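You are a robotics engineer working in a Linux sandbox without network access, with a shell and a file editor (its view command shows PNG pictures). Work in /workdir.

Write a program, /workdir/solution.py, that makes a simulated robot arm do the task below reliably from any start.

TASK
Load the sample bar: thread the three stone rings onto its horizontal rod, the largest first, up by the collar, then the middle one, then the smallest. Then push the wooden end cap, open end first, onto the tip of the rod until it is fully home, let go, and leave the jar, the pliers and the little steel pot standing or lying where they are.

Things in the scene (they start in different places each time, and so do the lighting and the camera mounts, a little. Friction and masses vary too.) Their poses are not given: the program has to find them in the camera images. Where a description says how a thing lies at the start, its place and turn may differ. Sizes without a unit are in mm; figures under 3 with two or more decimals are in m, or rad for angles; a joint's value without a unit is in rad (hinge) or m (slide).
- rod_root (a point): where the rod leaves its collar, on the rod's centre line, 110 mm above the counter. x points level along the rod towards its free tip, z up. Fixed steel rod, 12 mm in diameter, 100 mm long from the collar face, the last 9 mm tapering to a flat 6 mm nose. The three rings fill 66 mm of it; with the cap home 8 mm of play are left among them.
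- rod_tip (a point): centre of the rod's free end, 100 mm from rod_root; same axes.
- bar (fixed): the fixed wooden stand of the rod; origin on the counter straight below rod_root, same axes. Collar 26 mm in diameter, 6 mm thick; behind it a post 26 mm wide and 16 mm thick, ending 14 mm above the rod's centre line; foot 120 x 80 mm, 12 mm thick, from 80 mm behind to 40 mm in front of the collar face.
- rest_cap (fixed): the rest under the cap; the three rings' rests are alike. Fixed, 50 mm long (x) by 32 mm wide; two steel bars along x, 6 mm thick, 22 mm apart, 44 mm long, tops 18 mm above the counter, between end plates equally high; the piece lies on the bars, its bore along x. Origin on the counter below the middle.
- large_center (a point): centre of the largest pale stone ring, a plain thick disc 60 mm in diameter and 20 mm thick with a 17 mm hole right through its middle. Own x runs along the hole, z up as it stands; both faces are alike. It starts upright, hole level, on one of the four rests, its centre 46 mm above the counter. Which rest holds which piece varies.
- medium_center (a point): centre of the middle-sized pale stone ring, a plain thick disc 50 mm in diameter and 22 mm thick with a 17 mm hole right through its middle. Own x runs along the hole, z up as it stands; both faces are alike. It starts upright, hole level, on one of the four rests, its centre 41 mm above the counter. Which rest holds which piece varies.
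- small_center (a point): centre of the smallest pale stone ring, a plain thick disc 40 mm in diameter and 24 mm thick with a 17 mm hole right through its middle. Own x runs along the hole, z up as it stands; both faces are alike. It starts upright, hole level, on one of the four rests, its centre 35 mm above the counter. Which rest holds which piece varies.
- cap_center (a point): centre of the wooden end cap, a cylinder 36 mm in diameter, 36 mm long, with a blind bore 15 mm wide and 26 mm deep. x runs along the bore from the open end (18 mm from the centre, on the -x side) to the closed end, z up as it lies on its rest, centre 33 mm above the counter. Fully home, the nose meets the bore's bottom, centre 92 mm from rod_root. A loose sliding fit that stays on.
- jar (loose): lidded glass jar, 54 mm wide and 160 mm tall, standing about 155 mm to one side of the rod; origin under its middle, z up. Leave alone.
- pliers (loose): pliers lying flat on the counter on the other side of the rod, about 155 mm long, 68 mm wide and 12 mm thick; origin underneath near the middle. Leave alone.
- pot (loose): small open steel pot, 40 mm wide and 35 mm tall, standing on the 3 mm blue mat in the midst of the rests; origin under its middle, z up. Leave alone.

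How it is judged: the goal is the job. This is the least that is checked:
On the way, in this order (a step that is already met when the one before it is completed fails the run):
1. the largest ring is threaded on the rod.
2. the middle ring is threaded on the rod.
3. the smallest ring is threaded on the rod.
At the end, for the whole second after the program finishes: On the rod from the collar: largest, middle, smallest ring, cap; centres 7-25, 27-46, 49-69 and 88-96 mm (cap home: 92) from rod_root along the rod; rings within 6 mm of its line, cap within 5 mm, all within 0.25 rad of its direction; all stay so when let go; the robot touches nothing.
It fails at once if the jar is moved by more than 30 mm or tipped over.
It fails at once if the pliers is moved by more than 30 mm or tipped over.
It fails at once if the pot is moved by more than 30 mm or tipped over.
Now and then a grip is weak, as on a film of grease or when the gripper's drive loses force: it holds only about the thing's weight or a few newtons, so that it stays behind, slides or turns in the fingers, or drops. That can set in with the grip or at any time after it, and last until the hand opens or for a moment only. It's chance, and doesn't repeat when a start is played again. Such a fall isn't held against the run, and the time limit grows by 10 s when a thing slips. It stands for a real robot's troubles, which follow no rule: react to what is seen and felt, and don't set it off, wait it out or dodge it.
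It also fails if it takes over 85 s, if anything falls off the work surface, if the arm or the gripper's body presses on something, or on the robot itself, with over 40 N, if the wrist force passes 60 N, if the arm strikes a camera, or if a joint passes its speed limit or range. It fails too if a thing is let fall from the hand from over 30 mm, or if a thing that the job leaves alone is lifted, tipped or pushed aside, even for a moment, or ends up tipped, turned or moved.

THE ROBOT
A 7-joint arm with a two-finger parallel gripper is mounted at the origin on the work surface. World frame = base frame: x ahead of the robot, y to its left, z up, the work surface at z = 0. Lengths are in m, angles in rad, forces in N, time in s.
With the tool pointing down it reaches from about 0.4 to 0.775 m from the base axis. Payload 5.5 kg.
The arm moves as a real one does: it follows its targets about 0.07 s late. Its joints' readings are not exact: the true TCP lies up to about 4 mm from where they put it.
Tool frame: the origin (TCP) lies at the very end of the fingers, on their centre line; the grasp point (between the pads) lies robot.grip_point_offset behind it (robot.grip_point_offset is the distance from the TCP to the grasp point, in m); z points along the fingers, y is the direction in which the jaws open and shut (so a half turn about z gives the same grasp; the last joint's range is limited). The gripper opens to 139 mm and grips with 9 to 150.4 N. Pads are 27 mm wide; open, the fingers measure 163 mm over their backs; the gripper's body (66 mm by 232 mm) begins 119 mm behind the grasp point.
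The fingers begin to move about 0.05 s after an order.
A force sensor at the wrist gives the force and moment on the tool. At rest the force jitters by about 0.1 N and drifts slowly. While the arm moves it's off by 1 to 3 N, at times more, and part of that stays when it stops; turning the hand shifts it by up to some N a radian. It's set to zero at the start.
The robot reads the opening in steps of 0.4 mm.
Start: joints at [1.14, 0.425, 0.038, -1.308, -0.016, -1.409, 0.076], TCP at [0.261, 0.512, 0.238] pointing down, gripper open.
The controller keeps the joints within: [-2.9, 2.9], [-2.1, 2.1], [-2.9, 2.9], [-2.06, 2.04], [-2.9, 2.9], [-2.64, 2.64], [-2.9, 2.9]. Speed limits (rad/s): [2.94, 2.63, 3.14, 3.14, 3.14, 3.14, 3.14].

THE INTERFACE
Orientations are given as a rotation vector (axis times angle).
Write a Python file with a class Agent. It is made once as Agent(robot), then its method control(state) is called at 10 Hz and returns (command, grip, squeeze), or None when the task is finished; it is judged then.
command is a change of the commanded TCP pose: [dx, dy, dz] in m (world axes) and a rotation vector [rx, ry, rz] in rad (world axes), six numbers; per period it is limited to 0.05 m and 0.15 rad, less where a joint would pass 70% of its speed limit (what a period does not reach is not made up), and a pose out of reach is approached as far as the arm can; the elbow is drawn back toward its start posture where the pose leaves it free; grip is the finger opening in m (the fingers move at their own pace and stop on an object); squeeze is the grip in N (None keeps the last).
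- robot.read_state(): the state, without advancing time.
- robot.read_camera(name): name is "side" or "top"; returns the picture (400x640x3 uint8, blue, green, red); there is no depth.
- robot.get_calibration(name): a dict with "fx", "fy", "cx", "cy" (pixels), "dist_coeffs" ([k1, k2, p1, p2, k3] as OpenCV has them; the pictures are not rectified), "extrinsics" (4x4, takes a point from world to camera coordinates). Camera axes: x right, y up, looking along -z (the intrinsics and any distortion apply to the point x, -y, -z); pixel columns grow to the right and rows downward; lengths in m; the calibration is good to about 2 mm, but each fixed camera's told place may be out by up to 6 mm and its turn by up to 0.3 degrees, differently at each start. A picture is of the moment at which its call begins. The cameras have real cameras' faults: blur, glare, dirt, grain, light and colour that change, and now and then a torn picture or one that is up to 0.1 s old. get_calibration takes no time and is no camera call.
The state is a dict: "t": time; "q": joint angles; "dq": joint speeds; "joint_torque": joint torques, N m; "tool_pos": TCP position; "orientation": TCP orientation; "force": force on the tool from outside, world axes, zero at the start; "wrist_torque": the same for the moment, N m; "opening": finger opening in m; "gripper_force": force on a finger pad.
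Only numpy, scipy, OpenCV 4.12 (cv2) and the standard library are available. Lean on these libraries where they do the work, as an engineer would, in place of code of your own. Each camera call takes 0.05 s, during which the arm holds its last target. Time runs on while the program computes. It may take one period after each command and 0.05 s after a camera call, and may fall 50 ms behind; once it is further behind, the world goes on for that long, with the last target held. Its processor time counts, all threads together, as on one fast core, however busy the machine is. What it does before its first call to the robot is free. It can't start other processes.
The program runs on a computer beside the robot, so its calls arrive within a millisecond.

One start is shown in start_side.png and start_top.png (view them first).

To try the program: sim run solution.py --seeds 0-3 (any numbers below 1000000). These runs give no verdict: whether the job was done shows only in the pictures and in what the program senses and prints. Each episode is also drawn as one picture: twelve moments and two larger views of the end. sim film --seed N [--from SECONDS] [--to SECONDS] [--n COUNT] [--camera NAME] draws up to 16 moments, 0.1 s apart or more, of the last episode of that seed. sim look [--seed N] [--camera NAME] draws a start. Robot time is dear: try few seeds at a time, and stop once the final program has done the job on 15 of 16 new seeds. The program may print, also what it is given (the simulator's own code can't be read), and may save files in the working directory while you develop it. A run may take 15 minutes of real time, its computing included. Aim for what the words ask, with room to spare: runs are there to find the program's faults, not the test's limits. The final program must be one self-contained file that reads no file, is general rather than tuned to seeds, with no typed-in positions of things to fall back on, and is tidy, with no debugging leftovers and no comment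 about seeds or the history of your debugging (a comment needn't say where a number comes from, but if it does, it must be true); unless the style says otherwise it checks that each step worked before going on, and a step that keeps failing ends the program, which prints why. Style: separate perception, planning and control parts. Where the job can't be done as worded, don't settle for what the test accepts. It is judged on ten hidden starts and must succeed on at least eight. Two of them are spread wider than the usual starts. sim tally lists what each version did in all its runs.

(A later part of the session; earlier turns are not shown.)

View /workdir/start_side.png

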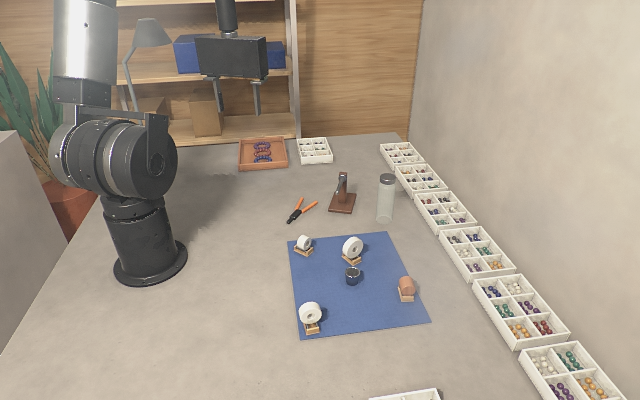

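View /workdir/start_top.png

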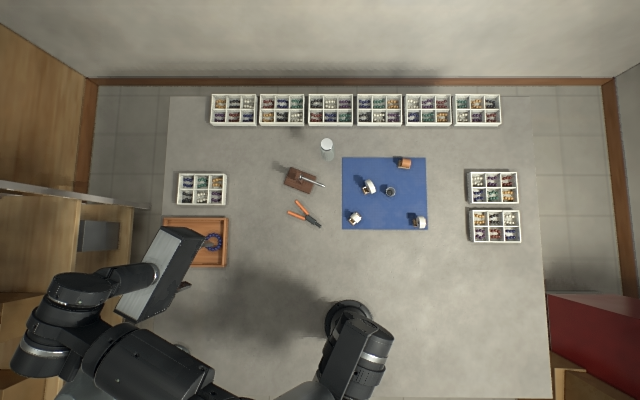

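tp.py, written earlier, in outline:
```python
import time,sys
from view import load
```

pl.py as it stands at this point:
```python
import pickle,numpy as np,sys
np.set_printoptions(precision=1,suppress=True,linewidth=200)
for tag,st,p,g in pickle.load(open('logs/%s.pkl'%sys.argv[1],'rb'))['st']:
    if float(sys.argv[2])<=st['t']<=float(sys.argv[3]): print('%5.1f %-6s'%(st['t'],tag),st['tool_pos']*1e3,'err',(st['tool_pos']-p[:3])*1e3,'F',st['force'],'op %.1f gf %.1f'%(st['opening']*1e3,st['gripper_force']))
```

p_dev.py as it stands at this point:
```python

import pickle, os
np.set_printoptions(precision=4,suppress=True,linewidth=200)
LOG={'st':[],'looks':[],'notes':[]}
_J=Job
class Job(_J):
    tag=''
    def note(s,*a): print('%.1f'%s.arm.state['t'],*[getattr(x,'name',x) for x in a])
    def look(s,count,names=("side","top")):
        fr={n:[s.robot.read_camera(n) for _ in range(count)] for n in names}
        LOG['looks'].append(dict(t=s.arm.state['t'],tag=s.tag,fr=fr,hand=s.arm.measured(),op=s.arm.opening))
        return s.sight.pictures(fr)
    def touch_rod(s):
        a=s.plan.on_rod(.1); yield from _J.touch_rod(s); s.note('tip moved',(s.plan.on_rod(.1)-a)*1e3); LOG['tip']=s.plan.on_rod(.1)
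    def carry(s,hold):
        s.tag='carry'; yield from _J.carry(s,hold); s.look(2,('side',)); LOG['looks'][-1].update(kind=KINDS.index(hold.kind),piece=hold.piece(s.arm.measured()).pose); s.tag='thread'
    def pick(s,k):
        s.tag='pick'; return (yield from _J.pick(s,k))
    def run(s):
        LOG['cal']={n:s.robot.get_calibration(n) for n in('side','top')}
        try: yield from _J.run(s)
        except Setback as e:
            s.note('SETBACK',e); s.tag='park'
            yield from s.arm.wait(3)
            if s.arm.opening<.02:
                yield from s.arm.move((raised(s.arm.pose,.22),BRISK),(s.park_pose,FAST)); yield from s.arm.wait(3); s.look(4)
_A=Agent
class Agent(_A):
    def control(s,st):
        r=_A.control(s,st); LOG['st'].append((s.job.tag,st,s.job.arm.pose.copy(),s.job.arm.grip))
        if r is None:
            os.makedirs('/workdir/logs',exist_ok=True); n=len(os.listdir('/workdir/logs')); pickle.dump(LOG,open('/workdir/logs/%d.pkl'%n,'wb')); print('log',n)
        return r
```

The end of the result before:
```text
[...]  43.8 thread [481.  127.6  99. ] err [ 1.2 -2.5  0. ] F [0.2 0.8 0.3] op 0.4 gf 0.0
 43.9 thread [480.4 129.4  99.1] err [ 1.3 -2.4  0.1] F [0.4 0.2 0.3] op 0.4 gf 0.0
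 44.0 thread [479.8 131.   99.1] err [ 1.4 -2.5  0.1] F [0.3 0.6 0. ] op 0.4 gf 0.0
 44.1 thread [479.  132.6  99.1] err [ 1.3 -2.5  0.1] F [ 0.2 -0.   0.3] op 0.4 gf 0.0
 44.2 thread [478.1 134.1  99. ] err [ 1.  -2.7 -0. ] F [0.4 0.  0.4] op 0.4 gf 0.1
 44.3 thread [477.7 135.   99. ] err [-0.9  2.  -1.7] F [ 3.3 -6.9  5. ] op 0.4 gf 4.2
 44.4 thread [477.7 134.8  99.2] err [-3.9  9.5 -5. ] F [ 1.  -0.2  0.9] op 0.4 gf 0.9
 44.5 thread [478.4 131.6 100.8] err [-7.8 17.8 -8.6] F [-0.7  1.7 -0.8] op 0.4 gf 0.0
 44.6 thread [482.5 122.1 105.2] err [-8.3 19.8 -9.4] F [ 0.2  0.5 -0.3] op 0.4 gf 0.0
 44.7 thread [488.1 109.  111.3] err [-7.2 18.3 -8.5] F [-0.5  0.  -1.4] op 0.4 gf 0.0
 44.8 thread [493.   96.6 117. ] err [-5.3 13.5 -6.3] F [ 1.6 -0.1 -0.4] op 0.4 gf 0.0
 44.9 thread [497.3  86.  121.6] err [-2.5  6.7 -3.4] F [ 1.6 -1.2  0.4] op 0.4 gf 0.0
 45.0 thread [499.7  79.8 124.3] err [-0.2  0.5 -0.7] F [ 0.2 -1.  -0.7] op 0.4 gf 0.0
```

```bash
cd /workdir; time sim run dev.py --seeds 2-9
```

```text
seed 2: ran (44.28 s, 0.98 s of it while the program computed)
  peaks (forces smoothed over 0.04 s; joint_speed as a share of its limit): {'wrist_N': 23.42, 'joint_speed': 0.41}
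  printed:
    6.7 tip moved [-7.7266  1.9764  0.    ]
    15.0 stop large ring 0.010480818445731744 [-4.164  -8.3981  2.1335] [-0.      0.      0.0021]
    24.6 stop middle ring 0.03140416126909854 [-2.9755 -8.8684  1.6021] [ 0.0002 -0.0001 -0.0001]
    33.4 stop small ring 0.054791169328079495 [-4.1283 -9.6541  2.0681] [ 0.0004 -0.0001  0.    ]
    40.1 stop cap 0.09310403722212174 [ -5.4994 -11.6938   1.6873] [-0.0001  0.     -0.0004]
    42.3 press 0.0017634533878952974
    log 4
seed 3: ran (44.29 s, 1.19 s of it while the program computed)
  peaks (forces smoothed over 0.04 s; joint_speed as a share of its limit): {'wrist_N': 21.34, 'joint_speed': 0.4}
  printed:
    7.1 tip moved [-3.097  5.733  0.   ]
    16.0 stop large ring 0.010263888100022012 [ 1.3553 -9.6577  2.4797] [0.0001 0.     0.0001]
    23.8 stop middle ring 0.030779556012535375 [ 1.1886 -8.7437  2.1464] [0.0001 0.     0.0002]
    32.1 stop small ring 0.05335720136540056 [ 0.8477 -7.8872  1.2314] [0.0002 0.     0.0001]
    40.1 stop cap 0.09341826829248333 [  1.8873 -10.386   -2.2591] [-0.0002 -0.     -0.0001]
    42.3 press 0.0014420161317568597
    log 2
seed 4: ran (45.3 s, 1.1 s of it while the program computed)
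  peaks (forces smoothed over 0.04 s; joint_speed as a share of its limit): {'wrist_N': 22.54, 'joint_speed': 0.42}
  printed:
    7.3 tip moved [0.6423 9.0191 0.    ]
    15.7 stop large ring 0.011203276070613732 [ -4.3933 -10.5454   2.8759] [ 0.0003 -0.0001 -0.0002]
    24.3 stop middle ring 0.030422571209194917 [ -5.1201 -11.061    2.1376] [ 0.0001 -0.0001 -0.0001]
    32.9 stop small ring 0.054875582283768376 [ -4.8859 -11.4641   3.0329] [ 0.0002 -0.0001 -0.    ]
    41.1 stop cap 0.09298062884306202 [ -5.4698 -11.1305   0.6059] [-0.      0.     -0.0004]
    43.3 press 0.0016575136712076444
    log 5
seed 5: ran (44.99 s, 1.09 s of it while the program computed)
  peaks (forces smoothed over 0.04 s; joint_speed as a share of its limit): {'wrist_N': 24.05, 'joint_speed': 0.56}
  printed:
    7.2 tip moved [-1.943   9.2626  0.    ]
    16.8 stop large ring 0.011951013218927914 [-2.2538 -8.4028  1.9975] [ 0. -0.  0.]
    25.1 stop middle ring 0.03050198068980224 [-1.3421 -7.1639  0.6691] [ 0.0001 -0.     -0.    ]
    33.4 stop small ring 0.053096571240550255 [ -2.4946 -11.1159   2.4763] [ 0.0002 -0.     -0.    ]
    40.8 stop cap 0.09307116241822153 [-1.5276 -8.3709 -0.5159] [-0.0001  0.     -0.0001]
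    43.0 press 0.0016593388860466074
    log 3
seed 6: ran (45.63 s, 1.13 s of it while the program computed)
  peaks (forces smoothed over 0.04 s; joint_speed as a share of its limit): {'wrist_N': 19.83, 'joint_speed': 0.45}
  printed:
    6.8 tip moved [-2.0766  4.0095  0.    ]
    15.3 stop large ring 0.010831237065663742 [ -1.7544 -10.1385   1.3849] [ 0.0002 -0.     -0.0001]
    25.3 stop middle ring 0.03042000543060929 [ -2.816  -11.1759   4.7918] [ 0.0002 -0.      0.    ]
    34.4 stop small ring 0.05239336479756935 [ -2.694  -13.9619   4.0977] [ 0.0002 -0.      0.0001]
    41.4 stop cap 0.09135784444325767 [-1.1681 -7.1027  0.4832] [ 0.     -0.      0.0001]
    43.6 press 0.0016511131511428578
    log 6
seed 7: ran (44.91 s, 1.01 s of it while the program computed)
  peaks (forces smoothed over 0.04 s; joint_speed as a share of its limit): {'wrist_N': 13.4, 'joint_speed': 0.56}
  printed:
    6.9 tip moved [2.2036 4.2373 0.    ]
    15.1 stop large ring 0.009214960301652022 [ -2.5103 -11.8485   1.991 ] [ 0.0001 -0.     -0.0001]
    23.7 stop middle ring 0.031771391722056064 [ -1.3254 -13.1883   2.9277] [ 0.0001 -0.     -0.    ]
    33.1 stop small ring 0.05456785057588372 [ -2.499  -11.8777   2.1836] [-0.0002  0.     -0.0001]
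    40.7 stop cap 0.0906749642935914 [ -3.6856 -11.6534   2.1853] [-0.0001  0.     -0.0001]
    42.9 press 0.0016843113393828768
    log 7
seed 8: ran (43.41 s, 1.01 s of it while the program computed)
  peaks (forces smoothed over 0.04 s; joint_speed as a share of its limit): {'wrist_N': 23.1, 'joint_speed': 0.38}
  printed:
    7.1 tip moved [-4.182   5.6686  0.    ]
    15.7 stop large ring 0.011299476318548963 [ 2.5886 -7.2675 -0.2351] [0.0002 0.     0.0001]
    23.5 stop middle ring 0.03281324441089702 [ 2.6163 -8.9859 -1.1947] [0.0001 0.     0.0001]
    32.4 stop small ring 0.05664234209507365 [  3.2927 -10.5815  -1.6522] [-0.     -0.      0.0001]
    39.2 stop cap 0.09558456139020115 [  3.4611 -11.7802  -5.0442] [ 0.      0.     -0.0001]
    41.4 press 0.0015043869484941685
    log 8
seed 9: ran (45.86 s, 1.36 s of it while the program computed)
  peaks (forces smoothed over 0.04 s; joint_speed as a share of its limit): {'wrist_N': 19.44, 'joint_speed': 0.36}
  printed:
    7.5 tip moved [-3.816   4.2793  0.    ]
    16.1 stop large ring 0.008233249397700924 [ 2.1344 -8.5753 -0.1389] [0.0001 0.     0.0001]
    25.4 stop middle ring 0.031117051960017426 [ 2.6553 -7.9565 -0.7957] [0.0001 0.     0.0001]
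    34.3 stop small ring 0.05282300747019883 [  3.1749 -11.2744  -0.107 ] [0.0001 0.     0.0001]
    41.7 stop cap 0.09224171318615915 [ 2.5963 -8.8042 -2.7688] [ 0.  0. -0.]
    43.9 press 0.0017924678347872869
    log 9
seed 2 drawn, picture: /workdir/pics/film_24_2.png
seed 3 drawn, picture: /workdir/pics/film_24_3.png
seed 4 drawn, picture: /workdir/pics/film_24_4.png
seed 5 drawn, picture: /workdir/pics/film_24_5.png
seed 6 drawn, picture: /workdir/pics/film_24_6.png
seed 7 drawn, picture: /workdir/pics/film_24_7.png
seed 8 drawn, picture: /workdir/pics/film_24_8.png
seed 9 drawn, picture: /workdir/pics/film_24_9.png
8 run

real	3m53.154s
user	0m0.061s
sys	0m0.013s
```

```bash
cd /workdir; sim tally; cat > th.py <<'E'
exec(open('solution.py').read())
import pickle,sys,time
from tp import overlay
np.set_printoptions(precision=1,suppress=True,linewidth=160)
def setup(L):
    P=Perception(L['cal']);pics=P.pictures(L['looks'][0]['fr']);P.survey(pics);P.adjust({'tip':L['tip']});return P,pics
@lru_cache(None)
def finger_mesh():
    return Mesh().box((-PAD_WIDTH / 2, -FINGER_THICKNESS / 2, 0), (PAD_WIDTH / 2, FINGER_THICKNESS / 2, 0.11), "finger")
if __name__=='__main__':
  ims=[]
  for n in range(10):
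    L=pickle.load(open('logs/%d.pkl'%n,'rb'));P,_=setup(L);S=P.things['stand']
    gf=[(round(st['t'],1),round(st['gripper_force'],1)) for tag,st,p,g in L['st'] if tag in('carry',) and st['gripper_force']<25]
    row=[];out=[]
    for lk in L['looks'][1:]:
        k=KINDS[lk['kind']];pics=P.pictures(lk['fr']);it=Thing(piece_mesh(k,False),lk['piece'].copy());h=lk['hand']
        R=hand_rotation(h)
        oth=[thing(finger_mesh(),h[:3]+R.apply([0,s*(lk['op']+FINGER_THICKNESS)/2,0]),*h[3:]) for s in(-1,1)]
        oth+=[S]+[thing(piece_mesh(q,False),S.centre+S.axis*q.seat-UP*.0025,S.pose[3]) for q in KINDS[:lk['kind']]]
        t=time.process_time()
        f,c=fit_pose(P.patches(pics,it,8,oth),it,POSE_STEPS[[2,4]])
        out.append('%5.1f %5.1f'%((f.pose[2]-it.pose[2])*1e3,np.degrees(f.pose[4]-it.pose[4])))
        u=P.cameras['side'].project(it.centre)[0].astype(int)
        row.append(overlay(P.cameras['side'],pics['side'],[f] if n%2 else [],(slice(u[1]-24,u[1]+20),slice(u[0]-22,u[0]+22)),5))
    print(n,' | '.join(out),gf[:6],time.process_time()-t);ims.append(np.vstack(row))
  cv2.imwrite('z.png',np.hstack(ims))
E
OMP_NUM_THREADS=1 python3 th.py
```

View /workdir/z.png

```text
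version 1, grab.py: 1 runs, on seeds 0; peak wrist force 0 N, highest fall 0 mm, largest shift of a thing to be left alone 0 mm
version 2, grab.py: 11 runs, on seeds 1-11; peak wrist force 0 N, highest fall 0 mm, largest shift of a thing to be left alone 0 mm
version 3, e1.py: 1 runs, on seeds 3; peak wrist force 3 N, highest fall 0 mm, largest shift of a thing to be left alone 0 mm
version 4, e1.py: 1 runs, on seeds 3; peak wrist force 25 N, highest fall 0 mm, largest shift of a thing to be left alone 0 mm
version 5, dev.py: 10 runs, on seeds 0-9; peak wrist force 24 N, highest fall 1 mm, largest shift of a thing to be left alone 0 mm
The program as it stands hasn't run.
0   1.6   4.5 |   3.1   4.5 |   3.5   4.6 |   3.6 -11.1 [] 0.03425774299999995
1   3.1   4.6 |   2.3   4.1 |   2.8   6.0 |   3.4  -1.0 [] 0.02776195399999981
2   2.8   5.5 |   1.1   2.5 |   0.9   3.3 |   1.1   0.0 [] 0.036607380999999606
3   2.1   3.6 |   1.3   4.6 |   1.3   7.0 |   1.0  -0.3 [(20.2, 25.0), (20.3, 24.6), (20.4, 24.5), (20.5, 24.5), (20.6, 24.5), (20.7, 24.5)] 0.03911332699999903
4   1.8   1.5 |   1.5   0.4 |   2.6   3.9 |   1.7  -2.5 [] 0.06487877499999861
5   2.6   5.7 |  -1.6  -0.8 |   2.5   2.2 |   2.8  -1.2 [(19.2, 13.5), (19.3, 12.6), (19.4, 12.8), (19.5, 12.8), (19.6, 12.8), (19.7, 12.8)] 0.035570114999998736
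6   2.7   5.7 |  -0.7  -8.2 |   0.7  -1.6 |  -1.0  -7.7 [(19.5, 9.6)] 0.0339309909999983
7   1.1   2.4 |   1.1  -0.4 |   2.8   1.6 |   1.9 -13.9 [] 0.037045465000002054
8   3.2  10.3 |   5.0   3.8 |   5.0   9.4 |   3.1  -6.3 [] 0.03900274500000123
9   1.9   1.8 |   1.4   1.2 |   1.3   0.8 |   4.4   1.7 [] 0.03950497800000008
```

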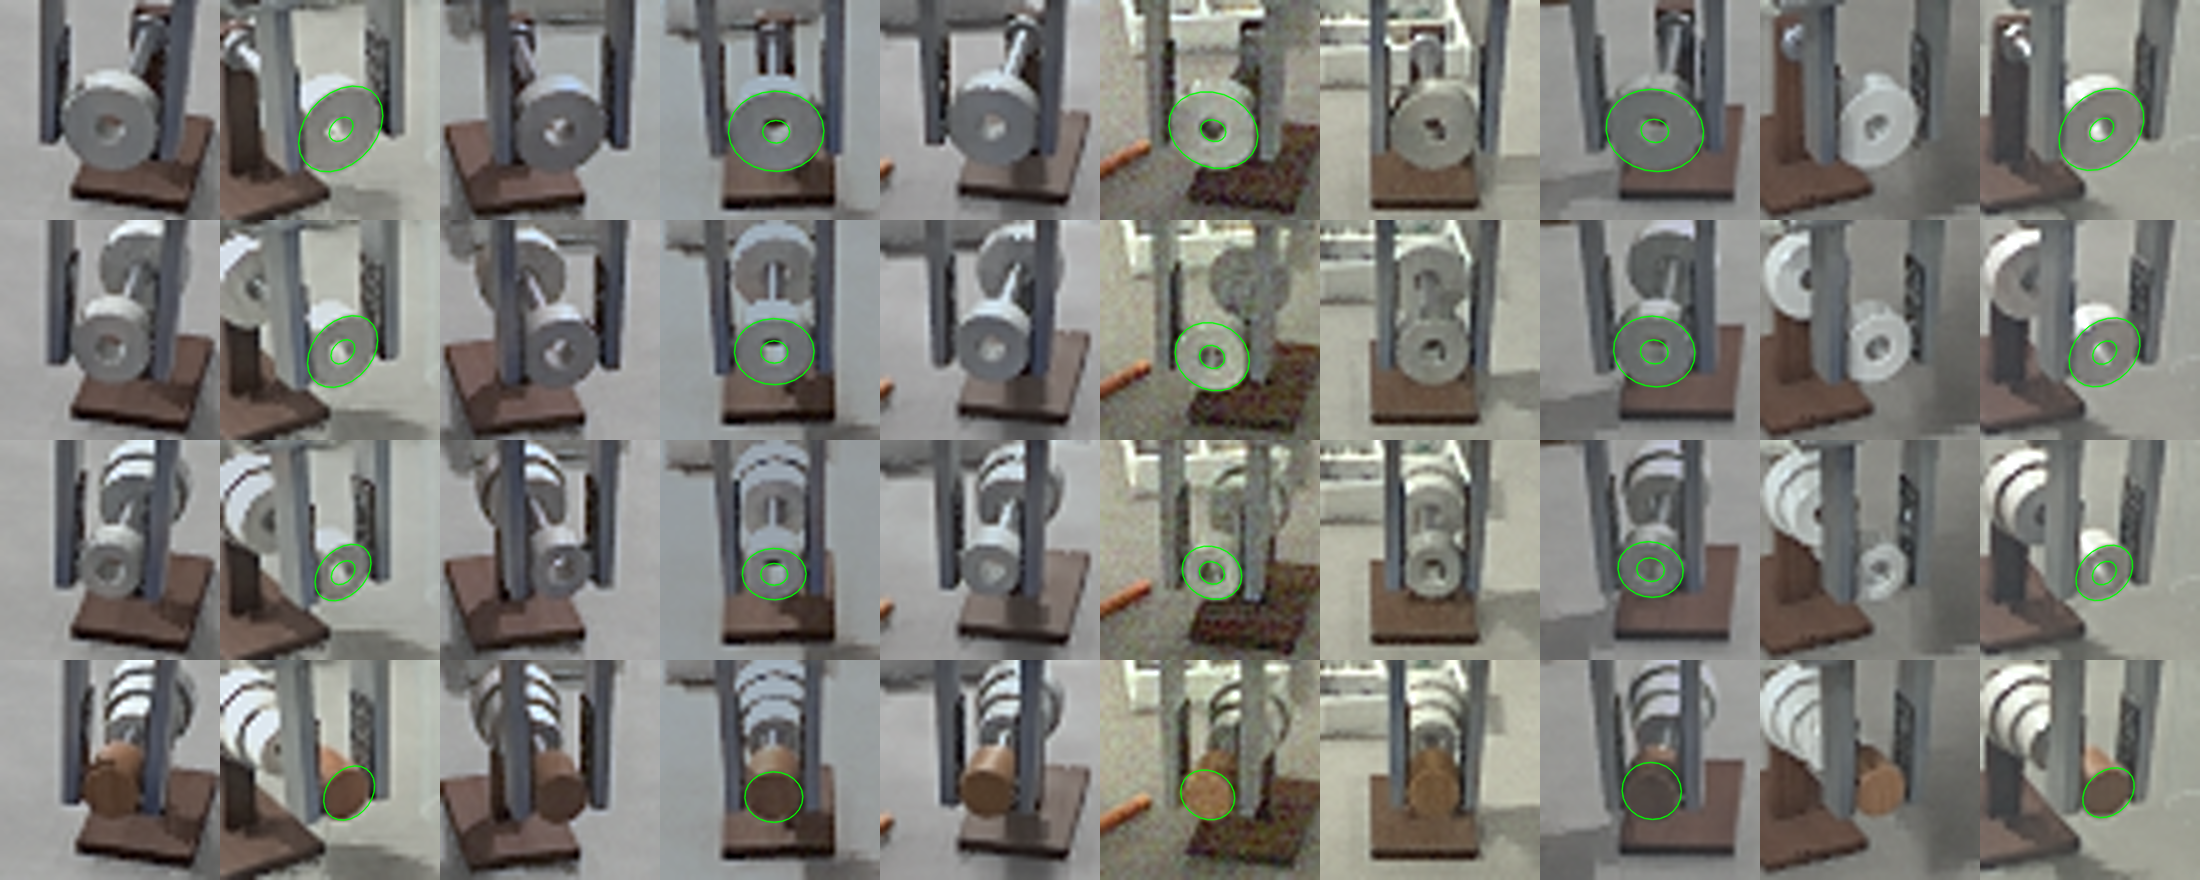

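```bash
cd /workdir; python3 pl.py 5 18.8 20.4; echo; python3 pl.py 6 19.1 20.0; python3 pl.py 4 9.2 10.4; cat > tf.py <<'E'
from th import *
ims=[]
for n in (1,2,8,9,0,7):
    L=pickle.load(open('logs/%d.pkl'%n,'rb'));P,_=setup(L)
    lk=L['looks'][1];h=lk['hand'];R=hand_rotation(h);pics=P.pictures(lk['fr'])
    oth=[thing(finger_mesh(),h[:3]+R.apply([0,s*(lk['op']+FINGER_THICKNESS)/2,0]),*h[3:]) for s in(-1,1)]
    u=P.cameras['side'].project(h[:3])[0].astype(int)
    sl=(slice(u[1]-45,u[1]+12),slice(u[0]-20,u[0]+20))
    ims.append(np.vstack([overlay(P.cameras['side'],pics['side'],o,sl,8) for o in ([],oth)]))
cv2.imwrite('z.png',np.hstack(ims))
E
python3 tf.py
```

View /workdir/z.png

```text
 18.8 pick   [490.8 -94.2  26.2] err [-0.4  0.3 -0.8] F [-0.1 -0.1 -0.4] op 68.2 gf 0.0
 18.9 pick   [490.8 -94.3  26.3] err [-0.3  0.2 -0.7] F [-0.2 -0.3  0.1] op 61.5 gf 0.0
 19.0 pick   [492.  -94.4  26.7] err [ 0.9  0.1 -0.3] F [ 1.2 -0.   1.9] op 50.0 gf 30.0
 19.1 carry  [492.1 -94.3  26.9] err [ 1.   0.1 -5.2] F [ 0.6 -0.2 -0.5] op 50.0 gf 30.0
 19.2 carry  [490.4 -94.   27.8] err [ -0.7   0.5 -14.4] F [-0.3 -0.6 -1.7] op 50.4 gf 13.5
 19.3 carry  [489.3 -93.7  34.2] err [ -1.8   0.8 -23.2] F [ 0.9 -0.8 -2. ] op 48.9 gf 12.6
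 19.4 carry  [490.  -94.5  47.2] err [ -1.1  -0.  -25.4] F [-0.9 -0.4 -1.7] op 48.9 gf 12.8
 19.5 carry  [491.  -94.7  63.8] err [ -0.1  -0.2 -23.9] F [-0.1 -1.1 -0.6] op 48.9 gf 12.8
 19.6 carry  [491.6 -94.7  79.8] err [  0.5  -0.2 -23.1] F [-0.4 -1.4  0.3] op 48.9 gf 12.8
 19.7 carry  [491.5 -94.7  95.1] err [  0.5  -6.2 -20.3] F [-0.1 -1.6 -1.1] op 48.9 gf 12.8
 19.8 carry  [491.5 -93.4 109.3] err [  1.  -22.1 -13.4] F [-0.8 -0.9 -0.2] op 48.9 gf 12.8
 19.9 carry  [491.4 -84.5 119.9] err [  1.5 -41.3  -5.1] F [ 1.8 -4.   0.8] op 48.9 gf 12.8
 20.0 carry  [491.8 -63.6 125.8] err [  2.7 -53.6   0.8] F [ 2.3 -3.4  1.8] op 48.9 gf 12.8
 20.1 carry  [491.2 -32.8 127.4] err [  2.9 -56.    2.4] F [ 1.4 -2.   0.2] op 48.9 gf 12.8
 20.2 carry  [489.4   1.9 127.1] err [  1.9 -54.5   2.1] F [1.6 0.  0.6] op 48.9 gf 12.8
 20.3 carry  [488.3  36.  127. ] err [  1.6 -53.6   2. ] F [-0.3 -1.8  0.5] op 48.9 gf 12.8
 20.4 carry  [488.   69.4 127.5] err [  1.1 -49.8   3.7] F [ 2.3 -0.7 -0.3] op 48.9 gf 12.8

 19.1 pick   [ 637.3 -282.4   26.2] err [-0.3  0.2 -0.8] F [-0.6  0.  -0.3] op 68.2 gf 0.0
 19.2 pick   [ 637.3 -282.5   26.3] err [-0.3  0.1 -0.7] F [-0.7  0.1 -0.2] op 61.5 gf 0.0
 19.3 pick   [ 637.7 -282.2   26.3] err [ 0.2  0.4 -0.7] F [1.3 1.1 2. ] op 50.0 gf 30.0
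 19.4 carry  [ 637.7 -282.2   26.3] err [ 0.1  0.4 -6. ] F [2.  0.8 1.6] op 50.0 gf 30.0
 19.5 carry  [ 637.2 -282.2   27.5] err [ -0.4   0.4 -15.4] F [-0.8  0.  -2. ] op 50.8 gf 9.6
 19.6 carry  [ 636.3 -282.4   34.4] err [ -1.3   0.2 -24.3] F [-0.5  1.  -2. ] op 50.0 gf 30.0
 19.7 carry  [ 636.7 -282.6   48.2] err [ -0.8   0.  -26.4] F [ 0.2 -0.2 -1.2] op 50.0 gf 30.0
 19.8 carry  [ 638.  -282.6   66. ] err [  0.5   0.  -24.4] F [ 0.5 -0.5 -2. ] op 50.0 gf 30.0
 19.9 carry  [ 638.5 -282.6   83. ] err [  1.   -0.  -23.3] F [-0.9  0.4 -1. ] op 50.0 gf 30.0
  9.3 pick   [ 532.  -123.    31.5] err [ 0.1  0.  -0.5] F [ 0.3 -0.3 -1.5] op 60.3 gf 30.0
  9.4 carry  [ 531.9 -122.9   31.8] err [ 0.   0.1 -5.5] F [-0.2 -0.2 -1.3] op 60.3 gf 30.0
  9.5 carry  [ 531.7 -122.9   33. ] err [ -0.2   0.  -14.9] F [ 0.2 -0.  -3.4] op 60.3 gf 30.0
  9.6 carry  [ 530.4 -122.7   39.6] err [ -1.6   0.2 -24.1] F [ 0.1 -0.9 -3.9] op 60.3 gf 30.0
  9.7 carry  [ 531.  -122.9   53.2] err [ -0.9   0.1 -26.4] F [ 1.1 -1.3 -3.2] op 60.3 gf 30.0
  9.8 carry  [ 532.2 -123.1   70.6] err [  0.2  -0.1 -24.8] F [-0.8 -1.4 -1.9] op 60.3 gf 30.0
  9.9 carry  [ 532.6 -123.1   87.3] err [  0.9  -1.7 -23.2] F [ 0.1  0.  -2. ] op 60.3 gf 30.0
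 10.0 carry  [ 532.5 -122.8  103. ] err [  2.6 -14.3 -17.5] F [-0.6 -0.5 -0.5] op 60.3 gf 30.0
 10.1 carry  [ 531.7 -119.3  116. ] err [  5.2 -35.2  -9. ] F [ 0.2 -4.  -0.4] op 60.3 gf 30.0
 10.2 carry  [ 529.8 -102.7  123.7] err [  8.1 -52.9  -1.3] F [-0.3 -4.4 -1.4] op 60.3 gf 30.0
 10.3 carry  [525.  -73.2 126.4] err [  8.1 -57.8   1.4] F [ 0.4 -3.4 -1. ] op 60.3 gf 30.0
 10.4 carry  [519.8 -36.6 126.4] err [  7.7 -55.5   1.4] F [-1.2  0.5 -1.2] op 60.3 gf 30.0
```

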